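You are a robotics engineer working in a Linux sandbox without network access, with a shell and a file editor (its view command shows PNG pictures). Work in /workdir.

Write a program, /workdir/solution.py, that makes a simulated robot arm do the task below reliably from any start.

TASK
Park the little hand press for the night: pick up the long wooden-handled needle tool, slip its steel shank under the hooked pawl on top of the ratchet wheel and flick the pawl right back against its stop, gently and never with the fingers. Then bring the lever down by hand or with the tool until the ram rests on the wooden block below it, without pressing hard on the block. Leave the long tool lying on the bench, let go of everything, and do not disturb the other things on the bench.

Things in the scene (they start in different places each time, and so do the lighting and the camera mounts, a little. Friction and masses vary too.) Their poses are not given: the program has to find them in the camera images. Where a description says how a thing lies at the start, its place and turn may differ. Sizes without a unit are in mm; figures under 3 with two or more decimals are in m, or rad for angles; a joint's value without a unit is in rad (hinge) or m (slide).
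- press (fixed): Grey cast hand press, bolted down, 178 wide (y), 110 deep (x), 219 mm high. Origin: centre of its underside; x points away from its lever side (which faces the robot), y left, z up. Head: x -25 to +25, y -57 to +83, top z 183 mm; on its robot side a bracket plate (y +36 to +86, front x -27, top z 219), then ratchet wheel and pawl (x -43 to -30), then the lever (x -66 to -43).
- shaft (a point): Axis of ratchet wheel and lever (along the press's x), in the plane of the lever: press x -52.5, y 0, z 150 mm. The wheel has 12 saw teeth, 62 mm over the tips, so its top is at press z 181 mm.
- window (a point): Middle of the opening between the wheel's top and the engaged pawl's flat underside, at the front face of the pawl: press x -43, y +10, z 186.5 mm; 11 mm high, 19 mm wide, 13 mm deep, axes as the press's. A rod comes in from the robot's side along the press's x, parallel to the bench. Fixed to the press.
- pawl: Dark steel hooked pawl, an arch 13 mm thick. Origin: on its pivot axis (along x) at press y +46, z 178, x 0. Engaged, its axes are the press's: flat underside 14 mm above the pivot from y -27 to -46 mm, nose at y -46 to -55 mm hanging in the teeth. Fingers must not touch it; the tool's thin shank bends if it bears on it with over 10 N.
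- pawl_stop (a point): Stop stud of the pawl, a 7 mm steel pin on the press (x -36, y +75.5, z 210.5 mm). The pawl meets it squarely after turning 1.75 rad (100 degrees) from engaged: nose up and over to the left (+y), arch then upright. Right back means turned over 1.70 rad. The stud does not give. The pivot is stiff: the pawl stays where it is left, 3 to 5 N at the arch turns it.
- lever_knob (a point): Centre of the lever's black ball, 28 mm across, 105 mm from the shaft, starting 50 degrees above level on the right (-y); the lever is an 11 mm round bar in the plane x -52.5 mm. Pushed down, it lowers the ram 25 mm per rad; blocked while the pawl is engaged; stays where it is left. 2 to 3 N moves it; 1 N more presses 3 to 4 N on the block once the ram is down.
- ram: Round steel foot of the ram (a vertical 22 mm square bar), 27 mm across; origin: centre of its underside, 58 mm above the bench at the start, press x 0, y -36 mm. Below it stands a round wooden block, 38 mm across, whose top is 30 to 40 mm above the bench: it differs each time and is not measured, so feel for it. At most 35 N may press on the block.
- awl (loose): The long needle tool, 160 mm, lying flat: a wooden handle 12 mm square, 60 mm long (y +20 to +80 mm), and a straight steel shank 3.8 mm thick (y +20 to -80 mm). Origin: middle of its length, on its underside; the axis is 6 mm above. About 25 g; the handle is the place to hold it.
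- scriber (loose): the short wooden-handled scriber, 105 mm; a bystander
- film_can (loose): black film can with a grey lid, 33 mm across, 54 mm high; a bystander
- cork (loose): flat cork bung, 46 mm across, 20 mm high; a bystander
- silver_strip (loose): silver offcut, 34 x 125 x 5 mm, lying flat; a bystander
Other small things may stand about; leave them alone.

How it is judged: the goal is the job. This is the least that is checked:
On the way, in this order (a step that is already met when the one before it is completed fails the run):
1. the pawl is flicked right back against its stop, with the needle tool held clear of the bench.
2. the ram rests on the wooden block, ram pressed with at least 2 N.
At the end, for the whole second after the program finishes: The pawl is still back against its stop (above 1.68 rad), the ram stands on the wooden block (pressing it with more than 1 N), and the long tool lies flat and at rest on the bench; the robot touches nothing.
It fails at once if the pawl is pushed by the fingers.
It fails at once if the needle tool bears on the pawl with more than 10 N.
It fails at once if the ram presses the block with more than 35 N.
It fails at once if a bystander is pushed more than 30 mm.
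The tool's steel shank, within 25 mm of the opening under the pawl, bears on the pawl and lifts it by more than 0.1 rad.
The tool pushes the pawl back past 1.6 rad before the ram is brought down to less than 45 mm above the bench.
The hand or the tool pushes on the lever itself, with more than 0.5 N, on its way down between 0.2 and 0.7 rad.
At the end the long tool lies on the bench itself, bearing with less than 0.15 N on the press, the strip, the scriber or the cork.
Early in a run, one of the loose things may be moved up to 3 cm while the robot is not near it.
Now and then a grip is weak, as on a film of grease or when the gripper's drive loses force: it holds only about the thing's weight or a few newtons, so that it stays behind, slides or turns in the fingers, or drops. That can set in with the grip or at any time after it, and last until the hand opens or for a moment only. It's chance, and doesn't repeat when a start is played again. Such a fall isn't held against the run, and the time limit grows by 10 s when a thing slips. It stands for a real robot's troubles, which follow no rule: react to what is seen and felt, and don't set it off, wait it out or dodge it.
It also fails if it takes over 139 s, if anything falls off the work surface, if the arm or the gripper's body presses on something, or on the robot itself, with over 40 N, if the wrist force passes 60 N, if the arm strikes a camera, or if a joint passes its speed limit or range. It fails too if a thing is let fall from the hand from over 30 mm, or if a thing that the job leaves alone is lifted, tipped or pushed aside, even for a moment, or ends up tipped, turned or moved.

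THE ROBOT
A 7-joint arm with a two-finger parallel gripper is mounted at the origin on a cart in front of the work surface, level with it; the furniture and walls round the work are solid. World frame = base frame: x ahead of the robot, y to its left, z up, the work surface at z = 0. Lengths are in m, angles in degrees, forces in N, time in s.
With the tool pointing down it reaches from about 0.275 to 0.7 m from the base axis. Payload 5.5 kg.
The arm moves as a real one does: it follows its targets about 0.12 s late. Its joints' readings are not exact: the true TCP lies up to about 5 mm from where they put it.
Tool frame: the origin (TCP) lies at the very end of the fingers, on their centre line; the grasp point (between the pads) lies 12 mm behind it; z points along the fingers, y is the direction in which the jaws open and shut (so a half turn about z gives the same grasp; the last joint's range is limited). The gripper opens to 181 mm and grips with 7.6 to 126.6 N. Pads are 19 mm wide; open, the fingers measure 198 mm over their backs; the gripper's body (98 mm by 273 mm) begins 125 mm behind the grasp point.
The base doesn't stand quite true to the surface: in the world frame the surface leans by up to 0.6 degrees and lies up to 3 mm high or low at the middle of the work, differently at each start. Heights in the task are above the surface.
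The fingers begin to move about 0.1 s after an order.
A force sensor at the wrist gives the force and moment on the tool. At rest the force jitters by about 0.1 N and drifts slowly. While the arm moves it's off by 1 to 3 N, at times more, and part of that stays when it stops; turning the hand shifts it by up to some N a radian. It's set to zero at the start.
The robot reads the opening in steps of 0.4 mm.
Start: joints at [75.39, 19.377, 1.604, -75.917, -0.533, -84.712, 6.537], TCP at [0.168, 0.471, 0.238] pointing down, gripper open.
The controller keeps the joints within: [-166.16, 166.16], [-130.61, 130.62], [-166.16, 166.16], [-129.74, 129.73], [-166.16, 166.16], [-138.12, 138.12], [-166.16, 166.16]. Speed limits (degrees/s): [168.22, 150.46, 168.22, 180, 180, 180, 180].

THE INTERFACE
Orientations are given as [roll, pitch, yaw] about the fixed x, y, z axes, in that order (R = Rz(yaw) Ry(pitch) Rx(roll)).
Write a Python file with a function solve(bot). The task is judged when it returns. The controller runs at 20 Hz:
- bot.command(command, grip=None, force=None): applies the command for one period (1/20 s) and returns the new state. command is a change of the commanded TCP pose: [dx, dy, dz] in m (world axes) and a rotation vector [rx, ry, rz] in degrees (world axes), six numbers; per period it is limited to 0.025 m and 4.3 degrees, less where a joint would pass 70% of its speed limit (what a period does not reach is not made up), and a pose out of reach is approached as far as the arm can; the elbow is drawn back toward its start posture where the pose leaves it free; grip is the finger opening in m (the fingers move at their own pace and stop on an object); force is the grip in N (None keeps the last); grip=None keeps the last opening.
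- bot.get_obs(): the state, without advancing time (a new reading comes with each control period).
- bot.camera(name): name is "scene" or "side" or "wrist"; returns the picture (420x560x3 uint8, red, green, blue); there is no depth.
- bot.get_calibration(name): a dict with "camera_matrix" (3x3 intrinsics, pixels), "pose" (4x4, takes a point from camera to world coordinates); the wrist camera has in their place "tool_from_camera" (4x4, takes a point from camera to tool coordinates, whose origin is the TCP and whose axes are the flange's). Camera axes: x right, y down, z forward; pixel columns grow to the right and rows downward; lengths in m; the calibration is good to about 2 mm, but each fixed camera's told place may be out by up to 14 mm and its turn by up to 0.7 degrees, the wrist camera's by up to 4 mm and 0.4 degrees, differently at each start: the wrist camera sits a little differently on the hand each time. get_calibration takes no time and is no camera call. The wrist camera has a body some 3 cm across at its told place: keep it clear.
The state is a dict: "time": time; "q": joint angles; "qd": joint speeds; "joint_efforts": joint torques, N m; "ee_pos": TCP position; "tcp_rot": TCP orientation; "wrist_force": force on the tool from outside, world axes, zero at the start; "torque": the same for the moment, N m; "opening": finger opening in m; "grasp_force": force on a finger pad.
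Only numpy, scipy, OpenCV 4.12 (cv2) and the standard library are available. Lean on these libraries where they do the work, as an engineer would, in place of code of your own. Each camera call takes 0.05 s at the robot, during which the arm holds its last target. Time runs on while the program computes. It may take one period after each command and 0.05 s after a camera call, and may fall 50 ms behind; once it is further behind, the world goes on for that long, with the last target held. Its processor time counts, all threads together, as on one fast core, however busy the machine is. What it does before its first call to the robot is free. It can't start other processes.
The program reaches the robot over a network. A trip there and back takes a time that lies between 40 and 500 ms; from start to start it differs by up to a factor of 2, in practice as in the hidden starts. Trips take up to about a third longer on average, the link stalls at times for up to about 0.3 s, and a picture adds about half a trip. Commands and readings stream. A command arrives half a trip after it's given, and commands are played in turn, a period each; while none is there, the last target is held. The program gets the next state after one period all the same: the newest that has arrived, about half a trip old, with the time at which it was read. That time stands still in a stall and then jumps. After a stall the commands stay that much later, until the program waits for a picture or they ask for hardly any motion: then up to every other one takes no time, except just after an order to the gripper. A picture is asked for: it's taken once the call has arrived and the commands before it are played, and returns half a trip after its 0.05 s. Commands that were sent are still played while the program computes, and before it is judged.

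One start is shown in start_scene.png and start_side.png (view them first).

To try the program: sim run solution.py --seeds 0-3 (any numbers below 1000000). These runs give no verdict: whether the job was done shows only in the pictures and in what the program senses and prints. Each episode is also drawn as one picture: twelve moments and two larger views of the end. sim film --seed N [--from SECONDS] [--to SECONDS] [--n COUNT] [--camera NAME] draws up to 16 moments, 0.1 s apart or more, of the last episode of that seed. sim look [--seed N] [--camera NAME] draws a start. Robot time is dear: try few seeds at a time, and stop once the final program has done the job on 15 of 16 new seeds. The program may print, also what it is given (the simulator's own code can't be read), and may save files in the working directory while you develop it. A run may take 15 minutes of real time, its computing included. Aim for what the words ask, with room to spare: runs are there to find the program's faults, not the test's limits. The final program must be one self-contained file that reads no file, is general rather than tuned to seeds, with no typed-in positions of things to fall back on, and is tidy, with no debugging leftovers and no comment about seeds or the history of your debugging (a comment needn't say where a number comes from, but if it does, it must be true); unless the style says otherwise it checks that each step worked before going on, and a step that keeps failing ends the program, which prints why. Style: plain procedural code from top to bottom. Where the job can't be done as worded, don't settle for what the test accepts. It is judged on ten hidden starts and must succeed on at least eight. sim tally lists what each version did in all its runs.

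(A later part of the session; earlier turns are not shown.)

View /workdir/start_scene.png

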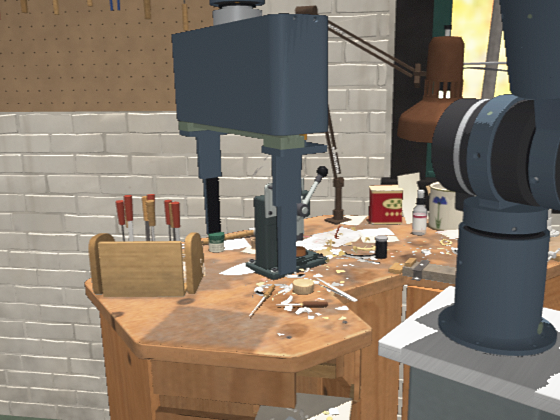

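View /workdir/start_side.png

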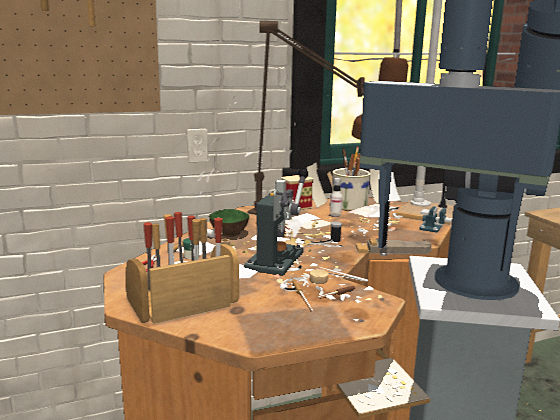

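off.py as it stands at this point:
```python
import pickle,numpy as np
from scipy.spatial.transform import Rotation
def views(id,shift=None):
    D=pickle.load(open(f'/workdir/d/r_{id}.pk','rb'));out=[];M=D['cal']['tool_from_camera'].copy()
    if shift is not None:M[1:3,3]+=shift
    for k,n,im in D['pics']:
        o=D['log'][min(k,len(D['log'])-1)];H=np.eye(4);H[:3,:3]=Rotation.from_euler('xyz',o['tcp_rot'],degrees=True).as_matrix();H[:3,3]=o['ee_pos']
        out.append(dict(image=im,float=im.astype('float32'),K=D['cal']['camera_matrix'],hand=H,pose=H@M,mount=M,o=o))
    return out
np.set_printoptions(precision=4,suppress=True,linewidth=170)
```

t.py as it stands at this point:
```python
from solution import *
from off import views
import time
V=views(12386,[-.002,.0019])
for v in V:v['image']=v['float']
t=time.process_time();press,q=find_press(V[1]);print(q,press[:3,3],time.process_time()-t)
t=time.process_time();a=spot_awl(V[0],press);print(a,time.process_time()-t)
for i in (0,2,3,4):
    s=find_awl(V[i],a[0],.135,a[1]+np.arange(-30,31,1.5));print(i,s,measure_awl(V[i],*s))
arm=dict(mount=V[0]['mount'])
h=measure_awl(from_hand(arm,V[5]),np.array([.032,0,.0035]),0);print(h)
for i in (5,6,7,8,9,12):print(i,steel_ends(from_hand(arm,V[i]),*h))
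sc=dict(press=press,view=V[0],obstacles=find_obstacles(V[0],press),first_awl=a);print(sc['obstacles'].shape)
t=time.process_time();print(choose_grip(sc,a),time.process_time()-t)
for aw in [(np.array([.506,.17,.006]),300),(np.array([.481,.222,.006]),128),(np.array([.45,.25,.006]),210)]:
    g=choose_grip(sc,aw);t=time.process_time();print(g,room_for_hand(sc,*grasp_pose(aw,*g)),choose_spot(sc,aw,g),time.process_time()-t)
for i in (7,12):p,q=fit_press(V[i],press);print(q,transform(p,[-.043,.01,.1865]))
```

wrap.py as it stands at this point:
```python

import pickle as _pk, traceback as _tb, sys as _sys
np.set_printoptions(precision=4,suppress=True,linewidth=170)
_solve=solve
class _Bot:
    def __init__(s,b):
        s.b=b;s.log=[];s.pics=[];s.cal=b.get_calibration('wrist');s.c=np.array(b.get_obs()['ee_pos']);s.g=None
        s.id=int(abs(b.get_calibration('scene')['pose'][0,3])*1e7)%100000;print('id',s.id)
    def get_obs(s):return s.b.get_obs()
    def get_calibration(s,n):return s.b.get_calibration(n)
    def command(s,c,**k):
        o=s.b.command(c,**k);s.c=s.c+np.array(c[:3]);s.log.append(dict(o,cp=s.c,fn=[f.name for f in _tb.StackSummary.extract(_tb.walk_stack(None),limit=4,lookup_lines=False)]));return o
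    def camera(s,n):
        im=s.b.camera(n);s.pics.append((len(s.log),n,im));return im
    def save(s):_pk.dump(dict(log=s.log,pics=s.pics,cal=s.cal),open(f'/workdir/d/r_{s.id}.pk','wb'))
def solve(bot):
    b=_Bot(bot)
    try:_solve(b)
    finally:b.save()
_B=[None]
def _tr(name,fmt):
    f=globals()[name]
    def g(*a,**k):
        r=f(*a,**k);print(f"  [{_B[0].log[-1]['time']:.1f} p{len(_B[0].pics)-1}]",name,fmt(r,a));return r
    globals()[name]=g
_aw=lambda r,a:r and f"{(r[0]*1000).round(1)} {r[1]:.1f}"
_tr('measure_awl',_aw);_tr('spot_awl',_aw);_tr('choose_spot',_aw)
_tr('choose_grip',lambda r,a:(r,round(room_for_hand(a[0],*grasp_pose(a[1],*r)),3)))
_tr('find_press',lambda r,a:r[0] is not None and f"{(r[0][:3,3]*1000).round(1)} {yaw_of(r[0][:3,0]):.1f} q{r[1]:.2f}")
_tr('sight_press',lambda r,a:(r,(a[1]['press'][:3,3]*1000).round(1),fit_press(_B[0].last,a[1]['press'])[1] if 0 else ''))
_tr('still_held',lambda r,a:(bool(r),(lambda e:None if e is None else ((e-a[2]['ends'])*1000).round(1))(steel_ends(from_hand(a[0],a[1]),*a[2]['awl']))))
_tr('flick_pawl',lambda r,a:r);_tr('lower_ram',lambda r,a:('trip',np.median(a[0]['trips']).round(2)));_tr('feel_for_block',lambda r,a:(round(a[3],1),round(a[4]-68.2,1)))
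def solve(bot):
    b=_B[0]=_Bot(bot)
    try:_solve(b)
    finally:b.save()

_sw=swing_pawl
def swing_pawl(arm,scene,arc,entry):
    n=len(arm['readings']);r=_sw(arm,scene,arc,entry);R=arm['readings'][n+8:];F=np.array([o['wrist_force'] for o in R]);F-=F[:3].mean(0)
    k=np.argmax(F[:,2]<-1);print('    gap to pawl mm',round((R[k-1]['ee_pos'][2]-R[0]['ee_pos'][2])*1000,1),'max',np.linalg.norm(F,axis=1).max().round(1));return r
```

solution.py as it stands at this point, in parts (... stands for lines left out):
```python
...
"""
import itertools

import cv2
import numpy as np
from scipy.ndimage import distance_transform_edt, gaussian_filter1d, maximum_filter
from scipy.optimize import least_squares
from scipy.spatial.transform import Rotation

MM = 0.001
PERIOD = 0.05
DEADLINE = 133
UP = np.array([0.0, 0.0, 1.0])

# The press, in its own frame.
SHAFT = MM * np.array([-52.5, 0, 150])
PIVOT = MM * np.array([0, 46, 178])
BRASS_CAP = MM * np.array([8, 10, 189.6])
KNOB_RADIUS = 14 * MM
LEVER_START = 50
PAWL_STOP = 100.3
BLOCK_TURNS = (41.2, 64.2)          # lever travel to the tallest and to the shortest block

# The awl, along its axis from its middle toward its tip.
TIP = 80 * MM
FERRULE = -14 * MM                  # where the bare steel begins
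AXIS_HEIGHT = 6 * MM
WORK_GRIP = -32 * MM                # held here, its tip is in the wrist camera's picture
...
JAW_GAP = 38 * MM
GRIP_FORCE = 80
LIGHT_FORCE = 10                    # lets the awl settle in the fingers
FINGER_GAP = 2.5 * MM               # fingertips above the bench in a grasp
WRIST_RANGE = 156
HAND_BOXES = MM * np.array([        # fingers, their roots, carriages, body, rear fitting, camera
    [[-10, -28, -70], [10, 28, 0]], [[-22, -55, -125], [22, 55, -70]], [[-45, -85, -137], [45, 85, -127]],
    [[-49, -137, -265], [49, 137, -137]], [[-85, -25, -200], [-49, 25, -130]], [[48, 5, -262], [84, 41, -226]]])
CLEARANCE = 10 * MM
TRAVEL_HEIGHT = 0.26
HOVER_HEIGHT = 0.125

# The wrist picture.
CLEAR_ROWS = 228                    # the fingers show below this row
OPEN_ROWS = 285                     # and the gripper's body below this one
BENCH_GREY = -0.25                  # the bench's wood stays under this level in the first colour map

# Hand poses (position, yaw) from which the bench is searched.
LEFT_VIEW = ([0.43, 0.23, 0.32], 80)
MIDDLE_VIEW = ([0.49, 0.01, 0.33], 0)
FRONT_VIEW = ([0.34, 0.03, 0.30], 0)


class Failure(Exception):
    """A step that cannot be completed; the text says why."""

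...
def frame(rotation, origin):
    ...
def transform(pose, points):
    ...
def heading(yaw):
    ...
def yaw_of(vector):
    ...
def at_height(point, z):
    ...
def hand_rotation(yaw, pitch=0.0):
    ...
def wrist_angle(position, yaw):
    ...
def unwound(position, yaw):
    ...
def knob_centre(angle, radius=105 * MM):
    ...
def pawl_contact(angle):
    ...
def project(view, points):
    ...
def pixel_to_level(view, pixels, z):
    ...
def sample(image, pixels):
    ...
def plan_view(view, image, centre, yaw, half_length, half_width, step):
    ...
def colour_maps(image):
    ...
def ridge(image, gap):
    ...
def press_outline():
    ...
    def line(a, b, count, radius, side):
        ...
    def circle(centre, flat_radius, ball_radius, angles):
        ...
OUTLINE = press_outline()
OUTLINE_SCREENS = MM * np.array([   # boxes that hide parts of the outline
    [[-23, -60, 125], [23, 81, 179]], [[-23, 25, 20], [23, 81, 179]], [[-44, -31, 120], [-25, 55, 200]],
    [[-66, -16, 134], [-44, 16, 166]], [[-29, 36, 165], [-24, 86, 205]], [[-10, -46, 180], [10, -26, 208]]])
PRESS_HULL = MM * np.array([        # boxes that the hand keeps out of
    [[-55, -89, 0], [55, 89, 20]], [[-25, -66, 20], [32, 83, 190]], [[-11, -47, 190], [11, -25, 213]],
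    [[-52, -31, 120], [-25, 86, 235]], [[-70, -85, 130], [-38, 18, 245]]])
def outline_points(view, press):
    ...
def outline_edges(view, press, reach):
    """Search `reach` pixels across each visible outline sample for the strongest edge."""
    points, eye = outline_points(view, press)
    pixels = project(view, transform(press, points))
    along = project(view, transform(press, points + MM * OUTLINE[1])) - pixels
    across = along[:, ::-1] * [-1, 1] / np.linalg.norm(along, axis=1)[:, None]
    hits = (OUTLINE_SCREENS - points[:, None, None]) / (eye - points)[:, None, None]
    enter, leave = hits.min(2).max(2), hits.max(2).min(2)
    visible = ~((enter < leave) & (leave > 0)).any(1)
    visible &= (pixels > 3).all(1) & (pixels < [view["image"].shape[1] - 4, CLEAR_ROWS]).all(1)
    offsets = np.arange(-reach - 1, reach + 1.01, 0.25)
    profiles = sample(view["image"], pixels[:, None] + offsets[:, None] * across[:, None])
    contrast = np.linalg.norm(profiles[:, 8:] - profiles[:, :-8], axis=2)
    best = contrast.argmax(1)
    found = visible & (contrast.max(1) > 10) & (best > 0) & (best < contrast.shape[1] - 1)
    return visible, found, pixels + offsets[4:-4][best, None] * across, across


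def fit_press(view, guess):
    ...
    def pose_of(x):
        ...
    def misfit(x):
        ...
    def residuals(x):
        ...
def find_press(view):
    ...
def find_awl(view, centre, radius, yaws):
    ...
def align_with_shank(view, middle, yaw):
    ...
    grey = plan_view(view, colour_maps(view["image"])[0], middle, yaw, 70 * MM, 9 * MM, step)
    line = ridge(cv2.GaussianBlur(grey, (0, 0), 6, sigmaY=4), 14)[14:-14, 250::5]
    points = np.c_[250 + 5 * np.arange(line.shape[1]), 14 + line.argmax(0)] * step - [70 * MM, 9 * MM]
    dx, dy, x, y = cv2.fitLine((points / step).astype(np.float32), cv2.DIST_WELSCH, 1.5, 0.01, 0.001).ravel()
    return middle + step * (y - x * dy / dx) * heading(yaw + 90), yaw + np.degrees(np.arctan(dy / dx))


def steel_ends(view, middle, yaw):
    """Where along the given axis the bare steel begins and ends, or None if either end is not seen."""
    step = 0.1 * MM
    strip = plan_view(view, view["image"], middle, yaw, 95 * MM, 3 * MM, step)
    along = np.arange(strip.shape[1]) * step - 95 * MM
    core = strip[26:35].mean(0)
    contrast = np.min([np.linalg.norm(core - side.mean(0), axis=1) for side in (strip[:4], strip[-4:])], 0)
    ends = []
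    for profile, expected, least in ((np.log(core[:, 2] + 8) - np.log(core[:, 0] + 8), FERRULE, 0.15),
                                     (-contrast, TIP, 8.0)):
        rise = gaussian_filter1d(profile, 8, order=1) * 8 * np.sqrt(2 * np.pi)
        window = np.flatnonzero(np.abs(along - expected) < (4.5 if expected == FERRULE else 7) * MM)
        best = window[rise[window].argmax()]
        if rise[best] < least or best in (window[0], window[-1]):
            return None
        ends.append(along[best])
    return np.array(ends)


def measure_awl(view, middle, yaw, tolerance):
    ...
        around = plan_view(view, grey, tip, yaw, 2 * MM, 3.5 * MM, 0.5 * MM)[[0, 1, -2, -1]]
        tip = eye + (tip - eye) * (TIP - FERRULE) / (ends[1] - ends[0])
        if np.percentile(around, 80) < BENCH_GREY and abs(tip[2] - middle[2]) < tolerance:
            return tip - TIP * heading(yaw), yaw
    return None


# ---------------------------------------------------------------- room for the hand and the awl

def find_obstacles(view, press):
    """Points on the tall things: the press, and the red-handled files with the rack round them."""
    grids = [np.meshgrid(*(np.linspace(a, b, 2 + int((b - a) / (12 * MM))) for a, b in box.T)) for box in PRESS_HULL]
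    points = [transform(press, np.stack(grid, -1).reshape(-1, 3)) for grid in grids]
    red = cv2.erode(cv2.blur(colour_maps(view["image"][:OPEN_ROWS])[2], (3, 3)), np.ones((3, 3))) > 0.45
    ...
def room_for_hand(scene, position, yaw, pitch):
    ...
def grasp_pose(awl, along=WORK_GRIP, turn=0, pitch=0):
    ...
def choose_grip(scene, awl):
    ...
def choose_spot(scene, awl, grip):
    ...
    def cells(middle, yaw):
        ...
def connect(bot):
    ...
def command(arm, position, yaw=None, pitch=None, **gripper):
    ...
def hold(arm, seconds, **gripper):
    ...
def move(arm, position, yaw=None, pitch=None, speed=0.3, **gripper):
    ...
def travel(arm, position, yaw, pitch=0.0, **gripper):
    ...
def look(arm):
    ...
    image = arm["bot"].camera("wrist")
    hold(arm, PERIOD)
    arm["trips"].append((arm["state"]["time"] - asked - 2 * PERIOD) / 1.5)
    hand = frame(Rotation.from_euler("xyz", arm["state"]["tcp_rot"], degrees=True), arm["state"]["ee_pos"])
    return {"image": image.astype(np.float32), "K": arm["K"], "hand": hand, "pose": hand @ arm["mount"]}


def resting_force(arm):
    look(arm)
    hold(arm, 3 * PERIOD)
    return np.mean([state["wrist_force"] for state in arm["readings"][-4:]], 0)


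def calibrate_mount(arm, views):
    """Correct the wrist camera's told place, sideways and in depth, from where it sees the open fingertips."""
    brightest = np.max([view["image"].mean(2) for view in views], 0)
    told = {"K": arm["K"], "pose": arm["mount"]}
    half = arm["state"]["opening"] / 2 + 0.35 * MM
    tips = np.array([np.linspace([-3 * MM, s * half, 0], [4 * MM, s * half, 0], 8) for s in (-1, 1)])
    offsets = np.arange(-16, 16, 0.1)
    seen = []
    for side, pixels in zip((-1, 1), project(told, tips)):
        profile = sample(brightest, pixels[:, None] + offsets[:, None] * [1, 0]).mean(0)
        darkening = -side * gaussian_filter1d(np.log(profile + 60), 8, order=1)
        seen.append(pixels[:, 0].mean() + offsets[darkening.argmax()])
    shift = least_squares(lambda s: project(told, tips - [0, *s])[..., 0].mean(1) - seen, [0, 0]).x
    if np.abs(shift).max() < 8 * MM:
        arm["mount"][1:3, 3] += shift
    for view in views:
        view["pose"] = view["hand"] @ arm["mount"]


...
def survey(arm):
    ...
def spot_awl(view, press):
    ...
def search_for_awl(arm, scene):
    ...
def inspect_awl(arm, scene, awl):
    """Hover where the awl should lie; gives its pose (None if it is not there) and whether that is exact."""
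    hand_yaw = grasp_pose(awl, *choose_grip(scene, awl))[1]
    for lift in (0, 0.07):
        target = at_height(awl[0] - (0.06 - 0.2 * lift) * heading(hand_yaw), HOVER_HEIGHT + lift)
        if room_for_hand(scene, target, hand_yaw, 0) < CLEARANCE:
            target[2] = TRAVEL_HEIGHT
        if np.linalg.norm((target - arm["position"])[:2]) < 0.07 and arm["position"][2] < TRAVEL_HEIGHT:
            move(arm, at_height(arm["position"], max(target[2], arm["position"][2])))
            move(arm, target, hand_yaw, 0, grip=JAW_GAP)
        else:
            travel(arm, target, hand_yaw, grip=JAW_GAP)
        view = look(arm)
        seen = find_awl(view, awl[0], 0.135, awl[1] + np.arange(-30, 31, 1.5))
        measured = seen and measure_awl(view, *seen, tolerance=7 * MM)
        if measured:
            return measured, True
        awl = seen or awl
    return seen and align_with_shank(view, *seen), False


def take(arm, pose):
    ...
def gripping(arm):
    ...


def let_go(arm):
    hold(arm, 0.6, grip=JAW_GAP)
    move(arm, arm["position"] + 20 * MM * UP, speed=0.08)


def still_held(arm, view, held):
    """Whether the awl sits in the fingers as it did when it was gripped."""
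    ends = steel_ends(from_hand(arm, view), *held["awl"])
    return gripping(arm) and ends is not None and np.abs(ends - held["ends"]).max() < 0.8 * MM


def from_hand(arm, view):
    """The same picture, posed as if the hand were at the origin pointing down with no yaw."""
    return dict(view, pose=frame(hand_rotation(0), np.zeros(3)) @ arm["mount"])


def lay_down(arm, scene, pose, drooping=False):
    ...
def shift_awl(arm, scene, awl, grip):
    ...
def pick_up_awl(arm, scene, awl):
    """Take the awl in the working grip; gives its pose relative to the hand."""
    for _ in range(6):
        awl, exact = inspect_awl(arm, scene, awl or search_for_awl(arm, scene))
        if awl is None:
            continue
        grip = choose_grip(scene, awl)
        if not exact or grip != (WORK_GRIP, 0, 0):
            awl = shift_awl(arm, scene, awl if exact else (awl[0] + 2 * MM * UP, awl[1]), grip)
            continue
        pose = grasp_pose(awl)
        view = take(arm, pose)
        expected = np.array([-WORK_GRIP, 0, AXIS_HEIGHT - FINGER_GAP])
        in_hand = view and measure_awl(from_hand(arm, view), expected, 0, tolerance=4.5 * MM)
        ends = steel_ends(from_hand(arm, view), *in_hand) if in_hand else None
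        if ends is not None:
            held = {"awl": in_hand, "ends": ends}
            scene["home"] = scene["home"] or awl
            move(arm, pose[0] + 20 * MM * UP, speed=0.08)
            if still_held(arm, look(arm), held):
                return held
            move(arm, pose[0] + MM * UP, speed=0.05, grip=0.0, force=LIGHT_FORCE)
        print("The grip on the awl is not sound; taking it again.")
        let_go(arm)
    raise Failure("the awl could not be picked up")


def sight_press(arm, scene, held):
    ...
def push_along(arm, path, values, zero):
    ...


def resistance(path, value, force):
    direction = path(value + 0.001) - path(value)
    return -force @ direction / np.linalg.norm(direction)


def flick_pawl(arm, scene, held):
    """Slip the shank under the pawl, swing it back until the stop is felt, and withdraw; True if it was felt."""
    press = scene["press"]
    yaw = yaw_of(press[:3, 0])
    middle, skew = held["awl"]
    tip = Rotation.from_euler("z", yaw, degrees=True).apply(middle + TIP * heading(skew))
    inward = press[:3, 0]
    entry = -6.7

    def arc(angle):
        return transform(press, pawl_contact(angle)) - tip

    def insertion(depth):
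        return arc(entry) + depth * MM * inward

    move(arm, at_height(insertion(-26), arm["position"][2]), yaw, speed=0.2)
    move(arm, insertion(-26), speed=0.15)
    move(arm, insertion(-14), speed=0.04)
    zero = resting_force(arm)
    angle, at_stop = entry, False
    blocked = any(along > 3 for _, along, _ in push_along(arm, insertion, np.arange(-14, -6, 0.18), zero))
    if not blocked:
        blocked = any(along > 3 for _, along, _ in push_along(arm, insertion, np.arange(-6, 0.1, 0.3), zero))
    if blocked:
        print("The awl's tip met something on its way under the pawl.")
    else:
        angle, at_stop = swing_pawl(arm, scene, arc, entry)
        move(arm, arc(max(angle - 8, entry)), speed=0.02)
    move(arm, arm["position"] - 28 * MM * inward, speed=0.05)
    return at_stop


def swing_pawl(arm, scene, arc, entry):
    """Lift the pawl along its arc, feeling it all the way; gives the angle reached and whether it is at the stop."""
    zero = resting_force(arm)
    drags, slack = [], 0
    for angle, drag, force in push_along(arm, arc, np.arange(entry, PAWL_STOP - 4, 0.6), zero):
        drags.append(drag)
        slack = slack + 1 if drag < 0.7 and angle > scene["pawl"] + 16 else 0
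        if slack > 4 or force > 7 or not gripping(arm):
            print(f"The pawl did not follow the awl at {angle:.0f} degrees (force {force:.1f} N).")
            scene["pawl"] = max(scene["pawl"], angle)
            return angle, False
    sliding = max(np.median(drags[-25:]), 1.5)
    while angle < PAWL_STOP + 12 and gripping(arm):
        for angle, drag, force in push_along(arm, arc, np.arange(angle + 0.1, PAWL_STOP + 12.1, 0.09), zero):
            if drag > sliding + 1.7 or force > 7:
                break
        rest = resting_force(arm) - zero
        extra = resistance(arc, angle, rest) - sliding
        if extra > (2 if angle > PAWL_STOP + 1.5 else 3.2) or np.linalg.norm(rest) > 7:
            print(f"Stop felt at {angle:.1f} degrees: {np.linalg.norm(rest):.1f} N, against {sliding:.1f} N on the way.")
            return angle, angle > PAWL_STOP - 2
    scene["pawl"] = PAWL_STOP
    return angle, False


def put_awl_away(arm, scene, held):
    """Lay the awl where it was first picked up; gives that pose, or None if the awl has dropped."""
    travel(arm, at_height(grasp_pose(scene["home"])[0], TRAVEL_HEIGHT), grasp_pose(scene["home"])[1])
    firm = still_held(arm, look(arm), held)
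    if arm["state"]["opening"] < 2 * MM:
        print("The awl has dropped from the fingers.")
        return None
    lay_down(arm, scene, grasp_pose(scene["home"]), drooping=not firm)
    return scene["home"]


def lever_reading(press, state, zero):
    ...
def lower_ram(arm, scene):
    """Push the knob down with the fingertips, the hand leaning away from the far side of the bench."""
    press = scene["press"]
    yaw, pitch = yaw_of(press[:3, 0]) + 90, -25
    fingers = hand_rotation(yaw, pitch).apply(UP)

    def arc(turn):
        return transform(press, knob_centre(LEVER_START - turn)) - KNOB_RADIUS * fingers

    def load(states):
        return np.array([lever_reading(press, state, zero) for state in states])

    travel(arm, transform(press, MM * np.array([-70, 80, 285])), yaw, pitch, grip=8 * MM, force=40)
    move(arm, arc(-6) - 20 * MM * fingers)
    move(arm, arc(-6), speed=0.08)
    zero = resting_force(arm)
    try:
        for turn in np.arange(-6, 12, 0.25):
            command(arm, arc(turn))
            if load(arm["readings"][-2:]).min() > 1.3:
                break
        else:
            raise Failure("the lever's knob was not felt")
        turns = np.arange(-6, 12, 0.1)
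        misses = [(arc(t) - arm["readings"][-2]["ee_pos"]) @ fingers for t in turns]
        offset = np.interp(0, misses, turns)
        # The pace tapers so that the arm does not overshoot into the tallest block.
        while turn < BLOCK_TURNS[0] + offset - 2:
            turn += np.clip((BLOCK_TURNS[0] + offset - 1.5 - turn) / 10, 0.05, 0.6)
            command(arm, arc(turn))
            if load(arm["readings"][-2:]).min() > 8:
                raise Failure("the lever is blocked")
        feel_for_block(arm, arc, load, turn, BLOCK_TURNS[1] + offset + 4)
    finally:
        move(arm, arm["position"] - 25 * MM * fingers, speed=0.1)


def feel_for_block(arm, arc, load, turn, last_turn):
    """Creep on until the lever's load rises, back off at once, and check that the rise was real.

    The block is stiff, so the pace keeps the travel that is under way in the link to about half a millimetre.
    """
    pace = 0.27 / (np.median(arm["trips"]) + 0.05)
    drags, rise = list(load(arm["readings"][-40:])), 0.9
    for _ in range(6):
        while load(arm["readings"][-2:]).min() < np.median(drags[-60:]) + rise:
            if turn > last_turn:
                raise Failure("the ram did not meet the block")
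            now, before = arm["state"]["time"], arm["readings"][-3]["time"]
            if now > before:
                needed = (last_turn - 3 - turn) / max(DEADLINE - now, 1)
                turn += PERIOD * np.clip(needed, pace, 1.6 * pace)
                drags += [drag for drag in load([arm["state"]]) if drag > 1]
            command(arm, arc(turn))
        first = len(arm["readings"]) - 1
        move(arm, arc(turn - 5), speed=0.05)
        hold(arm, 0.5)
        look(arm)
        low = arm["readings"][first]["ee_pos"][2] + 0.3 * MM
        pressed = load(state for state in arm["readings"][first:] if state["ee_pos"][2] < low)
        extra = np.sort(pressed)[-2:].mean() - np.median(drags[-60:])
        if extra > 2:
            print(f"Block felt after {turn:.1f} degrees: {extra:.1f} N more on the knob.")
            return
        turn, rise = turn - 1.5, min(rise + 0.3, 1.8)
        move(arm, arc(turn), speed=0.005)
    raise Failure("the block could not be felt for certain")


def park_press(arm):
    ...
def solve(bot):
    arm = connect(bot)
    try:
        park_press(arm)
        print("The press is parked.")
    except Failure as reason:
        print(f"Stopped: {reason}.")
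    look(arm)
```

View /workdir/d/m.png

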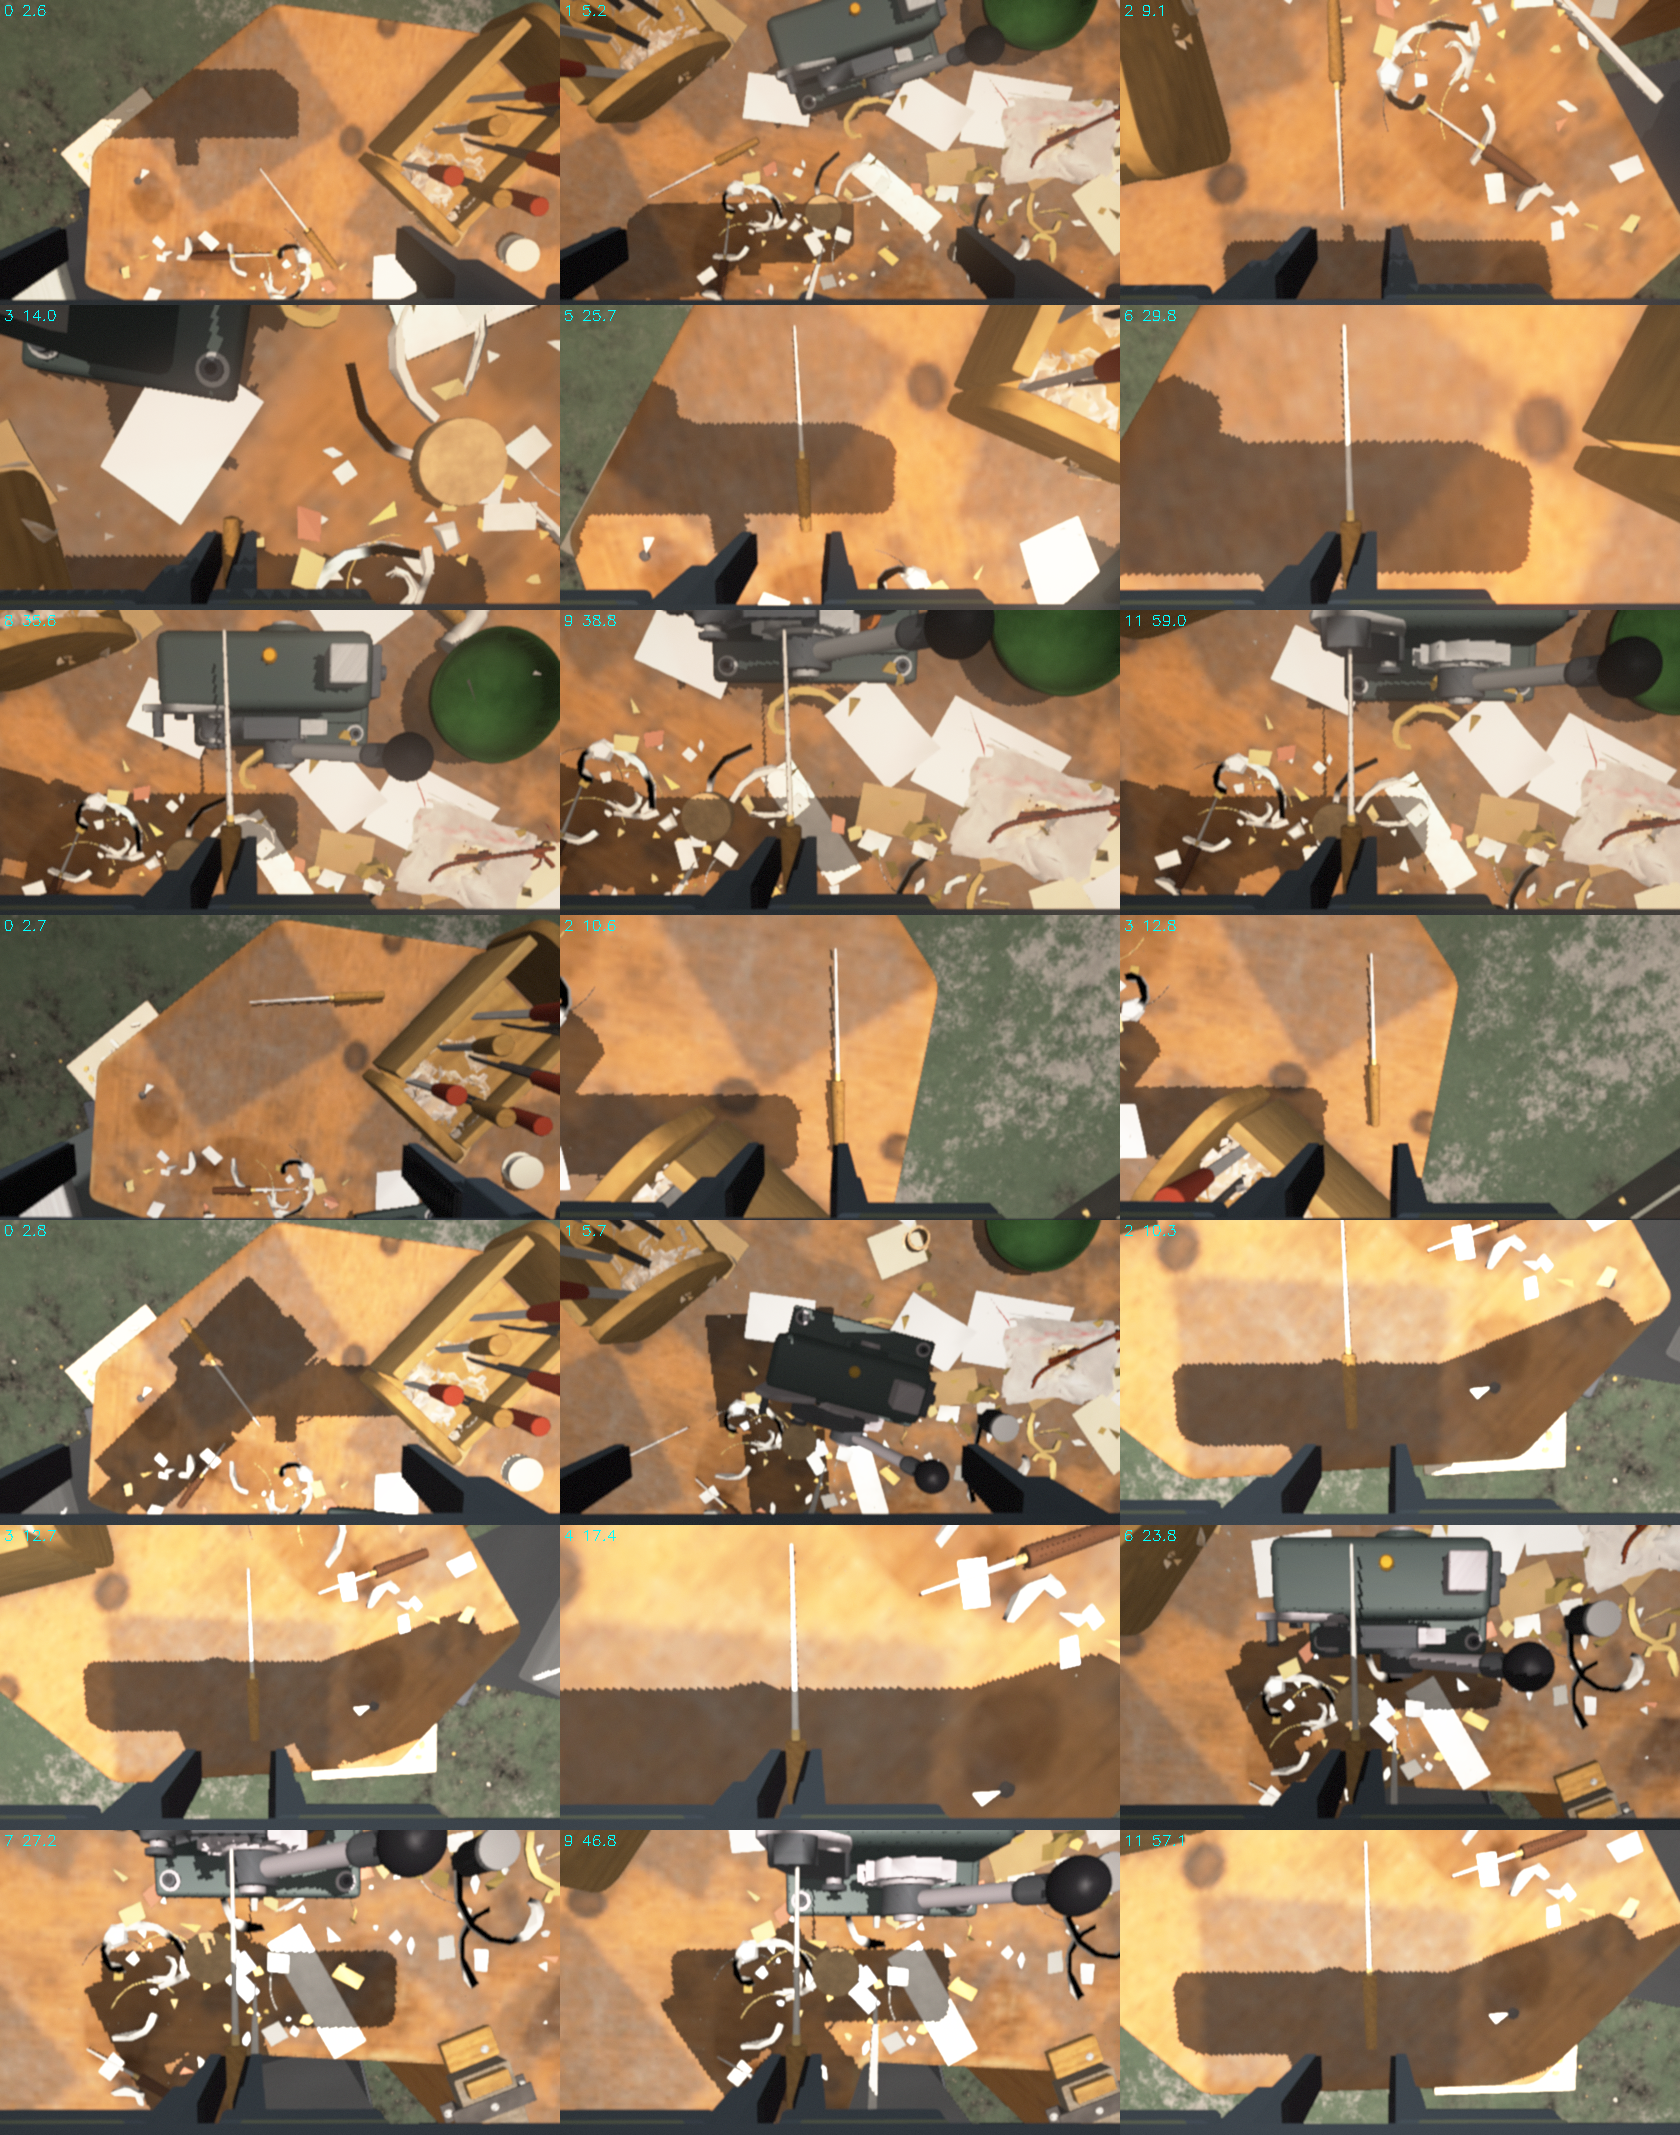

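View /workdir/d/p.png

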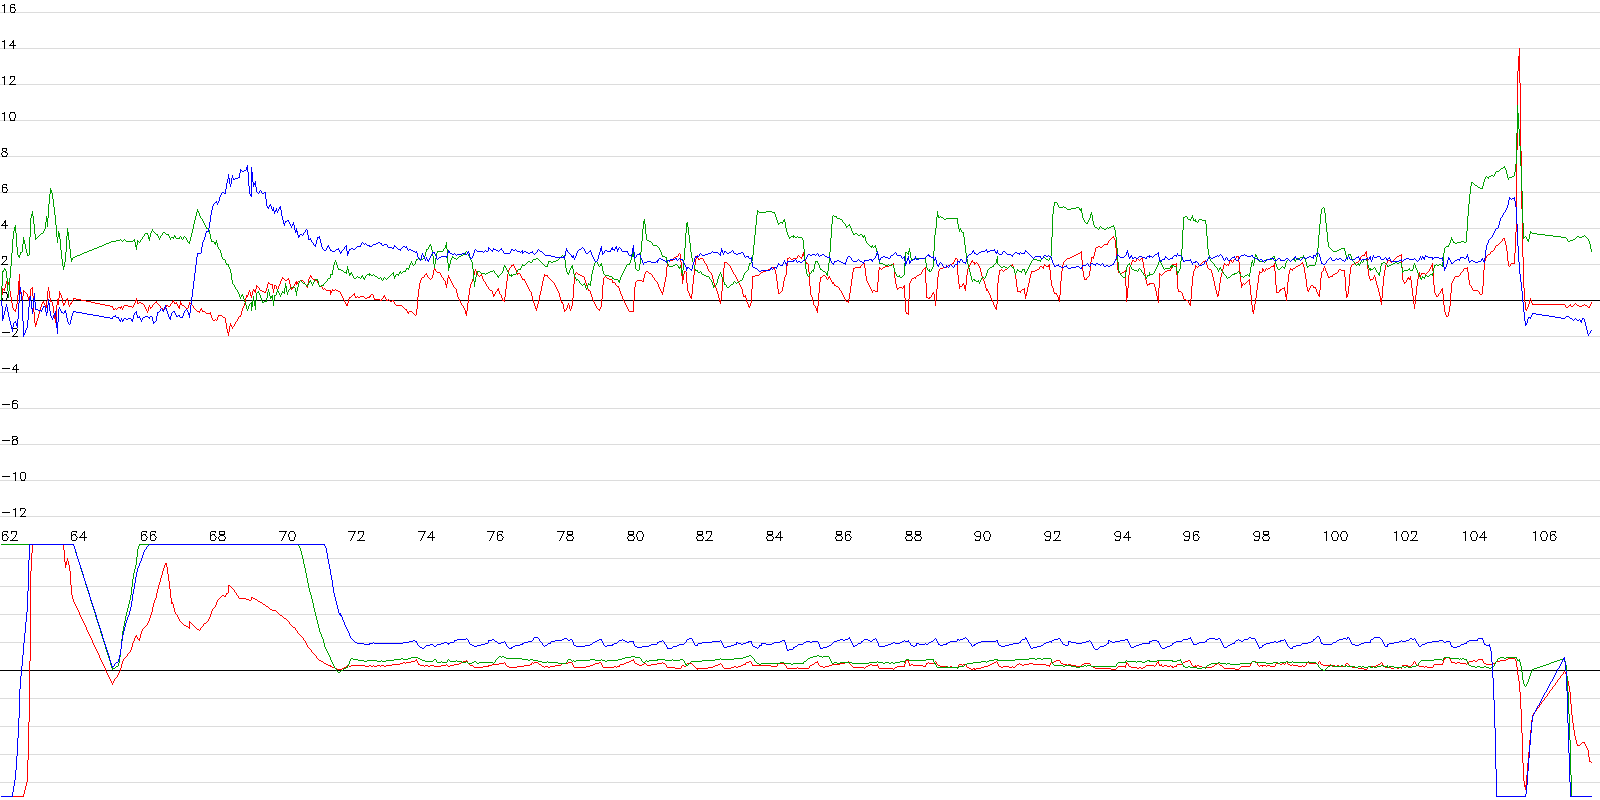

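```bash
cd /workdir; cat > t.py <<'E'
from solution import *
from off import views
import solution as S
ims=[]
def prep(id):
    V=views(id)
    for v in V:v['image']=v['float']
    arm=dict(K=V[0]['K'],mount=V[0]['mount'].copy(),state=V[1]['o']);m0=arm['mount'].copy();calibrate_mount(arm,V[:2]);print(id,'shift',(arm['mount']-m0)[1:3,3]*1000)
    for v in V:v['pose']=v['hand']@arm['mount']
    return V,arm
if __name__=='__main__':
  for id,ps,pr in((25445,[2,5],(8,9,10)),(39179,[2,3],(9,10,11)),(54523,[3,11,12],(6,7,8)),(58102,[2],(8,9,10)),(12386,[2],(7,8,9))):
    V,arm=prep(id)
    b=np.max([v['image'] for v in V[:2]],0);ims.append(cv2.resize(np.hstack([b[210:280,30:110],b[210:280,370:450]])[...,::-1],None,fx=4,fy=4).astype('uint8'))
    press,q=find_press(V[1])
    for p in pr:
        f,q=fit_press(V[p],press);print('  fit',p,round(q,2),transform(f,[-.043,.01,.1865])*1000);press=f if p==pr[0] else press
    for p in ps:
        v=V[p];c=pixel_to_level(v,[250,120],press[2,3]+.006)[0];s=find_awl(v,c,.14,range(0,180,2));m,y=align_with_shank(v,*s)
        for sh in (0,.004,-.004,.008,-.008):
            e=steel_ends(v,m+sh*heading(y),y)
            if e is not None:
                ar=plan_view(v,colour_maps(v['image'])[0],m+(sh+e[1])*heading(y),y,.002,.0035,.0005)[[0,1,-2,-1]]
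                print('  ',p,sh,e*1000+sh*1000,np.diff(e)*1000,np.percentile(ar,80))
  cv2.imwrite('d/m.png',np.vstack(ims))
E
python3 t.py
```

View /workdir/d/m.png

```text
25445 shift [0. 0.]
  fit 8 0.84 [590.5364 -40.9041 188.0355]
  fit 9 0.59 [588.8422 -40.623  187.5202]
  fit 10 0.69 [589.5809 -41.0733 185.6152]
   2 0 [-11.9  82.7] [94.6] -0.69979906
   2 0.004 [-11.9  82.7] [94.6] -0.69979906
   2 -0.004 [-17.8  82.7] [100.5] -0.69979906
   2 -0.008 [-17.8  77.9] [95.7] -0.68106574
   5 0 [-17.9  76.1] [94.] -0.6207465
   5 -0.004 [-17.9  76.1] [94.] -0.6207465
   5 -0.008 [-17.9  76.1] [94.] -0.6207465
39179 shift [-1.2075  0.2355]
  fit 9 0.79 [526.3418 -33.3867 184.9849]
  fit 10 0.73 [526.274  -31.9251 185.5741]
  fit 11 0.83 [526.5779 -32.6195 184.4186]
   2 0.004 [-12.1  88.7] [100.8] -0.53066516
   2 0.008 [-6.  88.7] [94.7] -0.53066516
   3 0 [-13.8  81.5] [95.3] -0.53227645
   3 0.004 [-13.8  81.5] [95.3] -0.53227645
   3 -0.004 [-19.8  81.5] [101.3] -0.53227645
   3 -0.008 [-19.8  74.6] [94.4] -0.52837753
54523 shift [-0.0694  3.2403]
  fit 6 0.9 [476.8069 -10.7964 182.3991]
  fit 7 0.74 [477.2199 -10.8085 184.3209]
  fit 8 0.75 [476.5108 -11.3594 182.5165]
   3 0 [-17.1  77.6] [94.7] -0.6476846
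   3 -0.004 [-17.1  77.6] [94.7] -0.6476846
   11 -0.004 [-20.7  75.9] [96.6] -0.64426774
   11 -0.008 [-20.7  75.9] [96.6] -0.64426774
   12 0 [-17.9  76.6] [94.5] -0.63555604
   12 -0.004 [-17.9  76.6] [94.5] -0.63555604
   12 -0.008 [-17.9  76.6] [94.5] -0.63555604
58102 shift [-0.8556  2.5538]
  fit 8 0.82 [503.5089 -85.624  188.7673]
  fit 9 0.77 [501.8105 -85.5444 188.6448]
  fit 10 0.74 [502.1056 -86.4273 186.643 ]
   2 0 [-17.   77.5] [94.5] 0.0
   2 -0.004 [-17.   77.5] [94.5] 0.0
12386 shift [-2.0089  1.941 ]
  fit 7 0.82 [531.2012 -27.3624 186.2763]
  fit 8 0.72 [529.747  -26.1466 185.7488]
  fit 9 0.71 [530.73   -26.5591 184.7699]
   2 0 [-15.1  78.5] [93.6] -0.74884415
   2 -0.004 [-15.1  78.5] [93.6] -0.74884415
   2 -0.008 [-21.1  78.5] [99.6] -0.74884415
```

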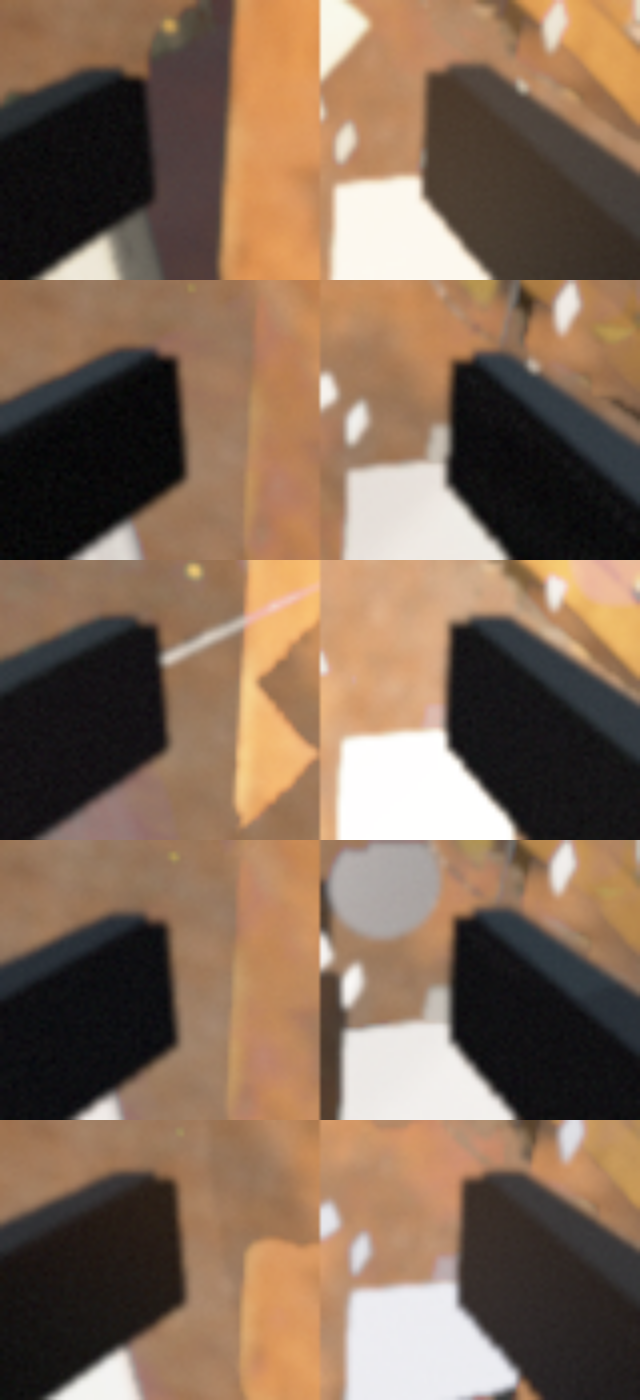

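```bash
cd /workdir; cat > ed.py <<'E'
class Ed:
    def __init__(s,f='solution.py'):s.f=f;s.s=open(f).read()
    def between(s,a,b,new):
        i=s.s.index(a);j=s.s.index(b,i);s.s=s.s[:i]+new+s.s[j:]
    def rep(s,a,b):
        assert s.s.count(a)==1,(a,s.s.count(a))
        s.s=s.s.replace(a,b)
    def save(s):open(s.f,'w').write(s.s)
E
python3 - <<'E'
from ed import Ed
e=Ed()
e.rep('from scipy.spatial','from scipy.signal import find_peaks\nfrom scipy.spatial')
e.between('def steel_ends','# ---------------------------------------------------------------- room','''def steel_ends(view, middle, yaw, reach):
    """Where along the given axis the bare steel begins and ends, each within `reach` of its place; or None."""
    step = 0.1 * MM
    strip = plan_view(view, view["image"], middle, yaw, 100 * MM, 3 * MM, step)
    along = np.arange(strip.shape[1]) * step - 100 * MM
    core = strip[26:35].mean(0)
    contrast = np.min([np.linalg.norm(core - side.mean(0), axis=1) for side in (strip[:4], strip[-4:])], 0)

    def rises(profile, place, distance, least):
        rise = gaussian_filter1d(profile, 8, order=1) * 8 * np.sqrt(2 * np.pi)
        return [(rise[i], along[i]) for i in find_peaks(rise, height=least)[0] if abs(along[i] - place) < distance]

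    greyer = rises(np.log((core[:, 2] + 8) / (core[:, 0] + 8)), FERRULE, reach, 0.15)
    fading = rises(-np.log(contrast + 8), TIP, reach, 0.4)
    fading = fading and rises(-contrast, max(fading)[1], 1.5 * MM, 6)
    if not (greyer and fading):
        return None
    # Wood gives way to brass and brass to steel: the last clear step is the one wanted.
    return np.array([max(place for rise, place in greyer if rise > 0.3 * max(greyer)[0]), max(fading)[1]])


def awl_from_ends(view, middle, yaw, ends):
    """A level awl's pose from its steel's ends: the steel's apparent length tells how far away it is."""
    eye = view["pose"][:3, 3]
    tip = eye + (middle + ends[1] * heading(yaw) - eye) * (TIP - FERRULE) / (ends[1] - ends[0])
    return tip - TIP * heading(yaw), yaw


def measure_awl(view, middle, yaw, tolerance):
    """Refine the pose of the awl on the bench; None if its tip is not on plain wood or its height is implausible."""
    middle, yaw = align_with_shank(view, middle, yaw)
    ends = steel_ends(view, middle, yaw, 13 * MM)
    if ends is None:
        return None
    grey = colour_maps(view["image"])[0]
    around = plan_view(view, grey, middle + ends[1] * heading(yaw), yaw, 2 * MM, 3.5 * MM, 0.5 * MM)[[0, 1, -2, -1]]
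    awl = awl_from_ends(view, middle, yaw, ends)
    return awl if np.percentile(around, 80) < BENCH_GREY and abs(awl[0][2] - middle[2]) < tolerance else None


''')
e.rep('''        seen.append(pixels[:, 0].mean() + offsets[darkening.argmax()])
''','''        edges = offsets[find_peaks(darkening, height=0.005)[0]]
        seen.append(pixels[:, 0].mean() + max(edges, key=lambda edge: side * edge, default=0))
''')
e.rep('np.arange(-16, 16, 0.1)','np.arange(-14, 14, 0.1)')
e.rep('''CLEAR_ROWS = 228                    # the fingers show below this row
OPEN_ROWS = 285                     # and the gripper's body below this one
''','''OPEN_ROWS = 285                     # the gripper's body shows below this row
''')
e.s=e.s.replace('CLEAR_ROWS','OPEN_ROWS')
e.rep('[0.49, 0.01, 0.33]','[0.51, 0.01, 0.35]')
e.between('    for lift in (0, 0.07):','        if room_for_hand(scene, target','''    ahead = 0.055 - 0.01 * heading(hand_yaw) @ heading(awl[1])
    seen = awl
    for attempt in range(3):
        height = HOVER_HEIGHT + (0.07 if attempt == 2 or not seen else 0)
        target = at_height(awl[0] - ahead * heading(hand_yaw), height)
''')
e.rep('''            return measured, True
        awl = seen or awl
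''','''            return measured, True
        if height > HOVER_HEIGHT and not seen:
            break
        awl = seen or awl
''')
e.between('def still_held','def from_hand','''def still_held(arm, view, held, tolerance=MM):
    """Whether the awl sits in the fingers as it did when it was gripped; notes each sighting that agrees."""
    ends = steel_ends(from_hand(arm, view), *held["awl"], reach=4 * MM)
    firm = gripping(arm) and ends is not None and np.abs(ends - [FERRULE, TIP]).max() < tolerance
    if firm:
        held["sightings"].append(awl_from_ends(from_hand(arm, view), *held["awl"], ends)[0])
    return firm


''')
e.between('        ends = steel_ends(from_hand(arm, view), *in_hand)','            scene["home"]','''        if in_hand:
            held = {"awl": in_hand, "sightings": [in_hand[0]]}
''')
e.between('def resting_force','def calibrate_mount','''def resting_force(arm):
    """The wrist force, averaged over a moment, of an arm that is already at rest."""
    hold(arm, 3 * PERIOD)
    return np.mean([state["wrist_force"] for state in arm["readings"][-4:]], 0)


''')
e.between('def flick_pawl','def put_awl_away','''def flick_pawl(arm, scene, held):
    """Slip the shank under the pawl, swing it back until the stop is felt, and withdraw; True if it was felt."""
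    press = scene["press"].copy()
    yaw, inward = yaw_of(press[:3, 0]), press[:3, 0]
    tip = np.mean(held["sightings"], 0) + TIP * heading(held["awl"][1])
    tip = Rotation.from_euler("z", yaw, degrees=True).apply(tip)

    def arc(angle):
        return transform(press, pawl_contact(angle)) - tip

    def insertion(depth):
        return arc(PAWL_ENTRY) + depth * MM * inward

    move(arm, at_height(insertion(-26), arm["position"][2]), yaw, speed=0.2)
    move(arm, insertion(-26), speed=0.15)
    move(arm, insertion(-16), speed=0.04)
    view = look(arm)
    angle, at_stop = PAWL_ENTRY, False
    if still_held(arm, view, held, 1.5 * MM):
        # The joints' play has moved the hand a little on the way down; this picture shows by how much.
        closer, match = fit_press(view, press)
        if match > 0.5:
            error = transform(closer, pawl_contact(0)) - transform(press, pawl_contact(0))
            press[:3, 3] += 0.7 * error.clip(-3 * MM, 3 * MM)
        zero = resting_force(arm)
        depths = np.r_[np.arange(-16, -13, 0.35), np.arange(-13, -7, 0.18), np.arange(-7, 0.1, 0.35)]
        if any(drag > 3 for _, drag, _ in push_along(arm, insertion, depths, zero)):
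            print("The awl's tip met something on its way under the pawl.")
        else:
            angle, at_stop = swing_pawl(arm, scene, arc, zero)
            move(arm, arc(max(angle - 8, PAWL_ENTRY)), speed=0.02)
    move(arm, arm["position"] - 28 * MM * inward, speed=0.05)
    return at_stop


def swing_pawl(arm, scene, arc, zero):
    """Lift the pawl along its arc, feeling it all the way; gives the angle reached and whether it is at the stop."""
    slowing = PAWL_STOP - 2.5 - np.cumsum(np.linspace(0.1, 0.7, 20))[::-1]
    angles = np.r_[np.arange(PAWL_ENTRY, slowing[0], 0.7), slowing]
    drags, slack = [], 0
    for angle, drag, force in push_along(arm, arc, angles, zero):
        drags.append(drag)
        slack = slack + 1 if drag < 0.7 and scene["pawl"] + 20 < angle < slowing[0] else 0
        if slack > 5 or force > 7 or not gripping(arm):
            print(f"The pawl did not follow the awl at {angle:.0f} degrees (force {force:.1f} N).")
            scene["pawl"] = max(scene["pawl"], angle)
            return angle, False
    sliding = max(np.median(drags[-45:-10]), 1.5)
    while angle < PAWL_STOP + 12 and gripping(arm):
        for angle, drag, force in push_along(arm, arc, np.arange(angle + 0.1, PAWL_STOP + 12.2, 0.1), zero):
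            if drag > sliding + 1.7 or force > 7:
                break
        look(arm)
        rest = resting_force(arm) - zero
        extra, force = resistance(arc, angle, rest) - sliding, np.linalg.norm(rest)
        if extra > (2 if angle > PAWL_STOP + 1.5 else 3.2) or force > 7:
            print(f"Stop felt at {angle:.1f} degrees: {force:.1f} N, against {sliding:.1f} N on the way.")
            return angle, angle > PAWL_STOP - 2
    scene["pawl"] = PAWL_STOP
    return angle, False


''')
e.rep('PAWL_STOP = 100.3\n','PAWL_ENTRY = -6.5                   # on the pawl\'s arc, the middle of the opening under it\nPAWL_STOP = 100.3\n')
e.rep('''    move(arm, arc(-6), speed=0.08)
''','''    move(arm, arc(-6), speed=0.08)
    look(arm)
''')
e.rep('pace = 0.27 /','pace = 0.29 /')
e.rep('DEADLINE = 133','DEADLINE = 134                      # seconds by which the ram should be down')
e.rep('''        print(f"Stopped: {reason}.")
    look(arm)
''','''        print(f"Stopped: {reason}.")
    hold(arm, 0.3)
''')
e.rep('''    firm = still_held(arm, look(arm), held)''','''    firm = still_held(arm, look(arm), held, 3 * MM)''')
e.save()
e=Ed('wrap.py')
e.rep("((e-a[2]['ends'])*1000).round(1))(steel_ends(from_hand(a[0],a[1]),*a[2]['awl']))","((e-[FERRULE,TIP])*1000).round(1))(steel_ends(from_hand(a[0],a[1]),*a[2]['awl'],.004))")
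e.rep("R=arm['readings'][n+8:]","R=arm['readings'][n+6:]")
e.save()
E
cat > t2.py <<'E'
from t import *
for id,ps,g,hs in ((25445,[2,5,13],6,(7,8,9,12)),(39179,[2,3,6,14],7,(8,9,10,13)),(54523,[2,3,11,12],4,(5,6,7,10)),(58102,[2,5,13],6,(7,8,9,12)),(12386,[2,3],5,(6,7,8,12))):
    V,arm=prep(id);press,q=find_press(V[1]);print(q)
    for p in ps:
        v=V[p];c=pixel_to_level(v,[250,120],press[2,3]+.006)[0];s=find_awl(v,c,.14,range(0,180,2));print(p,s and measure_awl(v,*s,.02))
    h=measure_awl(from_hand(arm,V[g]),np.array([.032,0,.0035]),0,.01);print(h)
    print([(lambda e:None if e is None else ((e-[FERRULE,TIP])*1000).round(1).tolist())(steel_ends(from_hand(arm,V[p]),*h,.004)) for p in hs])
E
python3 t2.py
```

```text
25445 shift [2.6978 1.473 ]
0.6618705035971223
2 (array([0.4914, 0.1595, 0.008 ]), np.float32(116.981224))
5 (array([0.4444, 0.2685, 0.0061]), np.float32(62.46686))
13 (array([0.4418, 0.2679, 0.0041]), np.float32(61.494835))
(array([0.0322, 0.0003, 0.003 ]), np.float32(0.5175659))
[[-0.1, 0.0], [0.0, -0.3], [0.1, -0.2], [0.0, 0.0]]
39179 shift [-1.2075  0.2355]
0.788659793814433
2 (array([0.531 , 0.3367, 0.008 ]), np.float32(173.2547))
3 (array([0.5351, 0.3349, 0.011 ]), np.float32(172.8031))
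6 (array([0.4106, 0.2707, 0.0061]), np.float32(40.272083))
14 (array([0.4107, 0.2701, 0.0057]), np.float32(39.88596))
(array([ 0.0338, -0.0002,  0.0055]), np.float32(0.0))
[[0.0, 0.1], [0.0, -0.2], [0.0, 0.1], [0.0, 0.0]]
54523 shift [-0.0694  3.2403]
0.6818181818181818
2 None
3 (array([0.4068, 0.2569, 0.0055]), np.float32(295.92447))
11 (array([0.406 , 0.2573, 0.0122]), np.float32(297.08887))
12 (array([0.4062, 0.2552, 0.0041]), np.float32(297.1176))
(array([ 0.0327, -0.0002,  0.002 ]), np.float32(0.30923483))
[[0.0, 0.0], [-0.1, -0.2], [-0.1, -0.6], [0.0, -0.3]]
58102 shift [-0.8556  2.5538]
0.8172043010752689
2 None
5 (array([0.4483, 0.2317, 0.0096]), np.float32(318.71375))
13 (array([0.4487, 0.2327, 0.0092]), np.float32(319.00958))
(array([ 0.0323, -0.0001,  0.0025]), np.float32(0.30711505))
[[0.0, 0.0], [0.1, -0.1], [0.0, 0.2], [0.1, -0.2]]
12386 shift [-2.0089  1.941 ]
0.798941798941799
2 (array([0.4383, 0.1849, 0.0045]), np.float32(349.23874))
3 (array([0.4398, 0.1855, 0.0052]), np.float32(349.10422))
(array([0.0321, 0.0003, 0.0068]), np.float32(0.53719354))
[[0.0, 0.0], [0.1, -0.1], [0.1, -0.3], [0.0, -0.3]]
```

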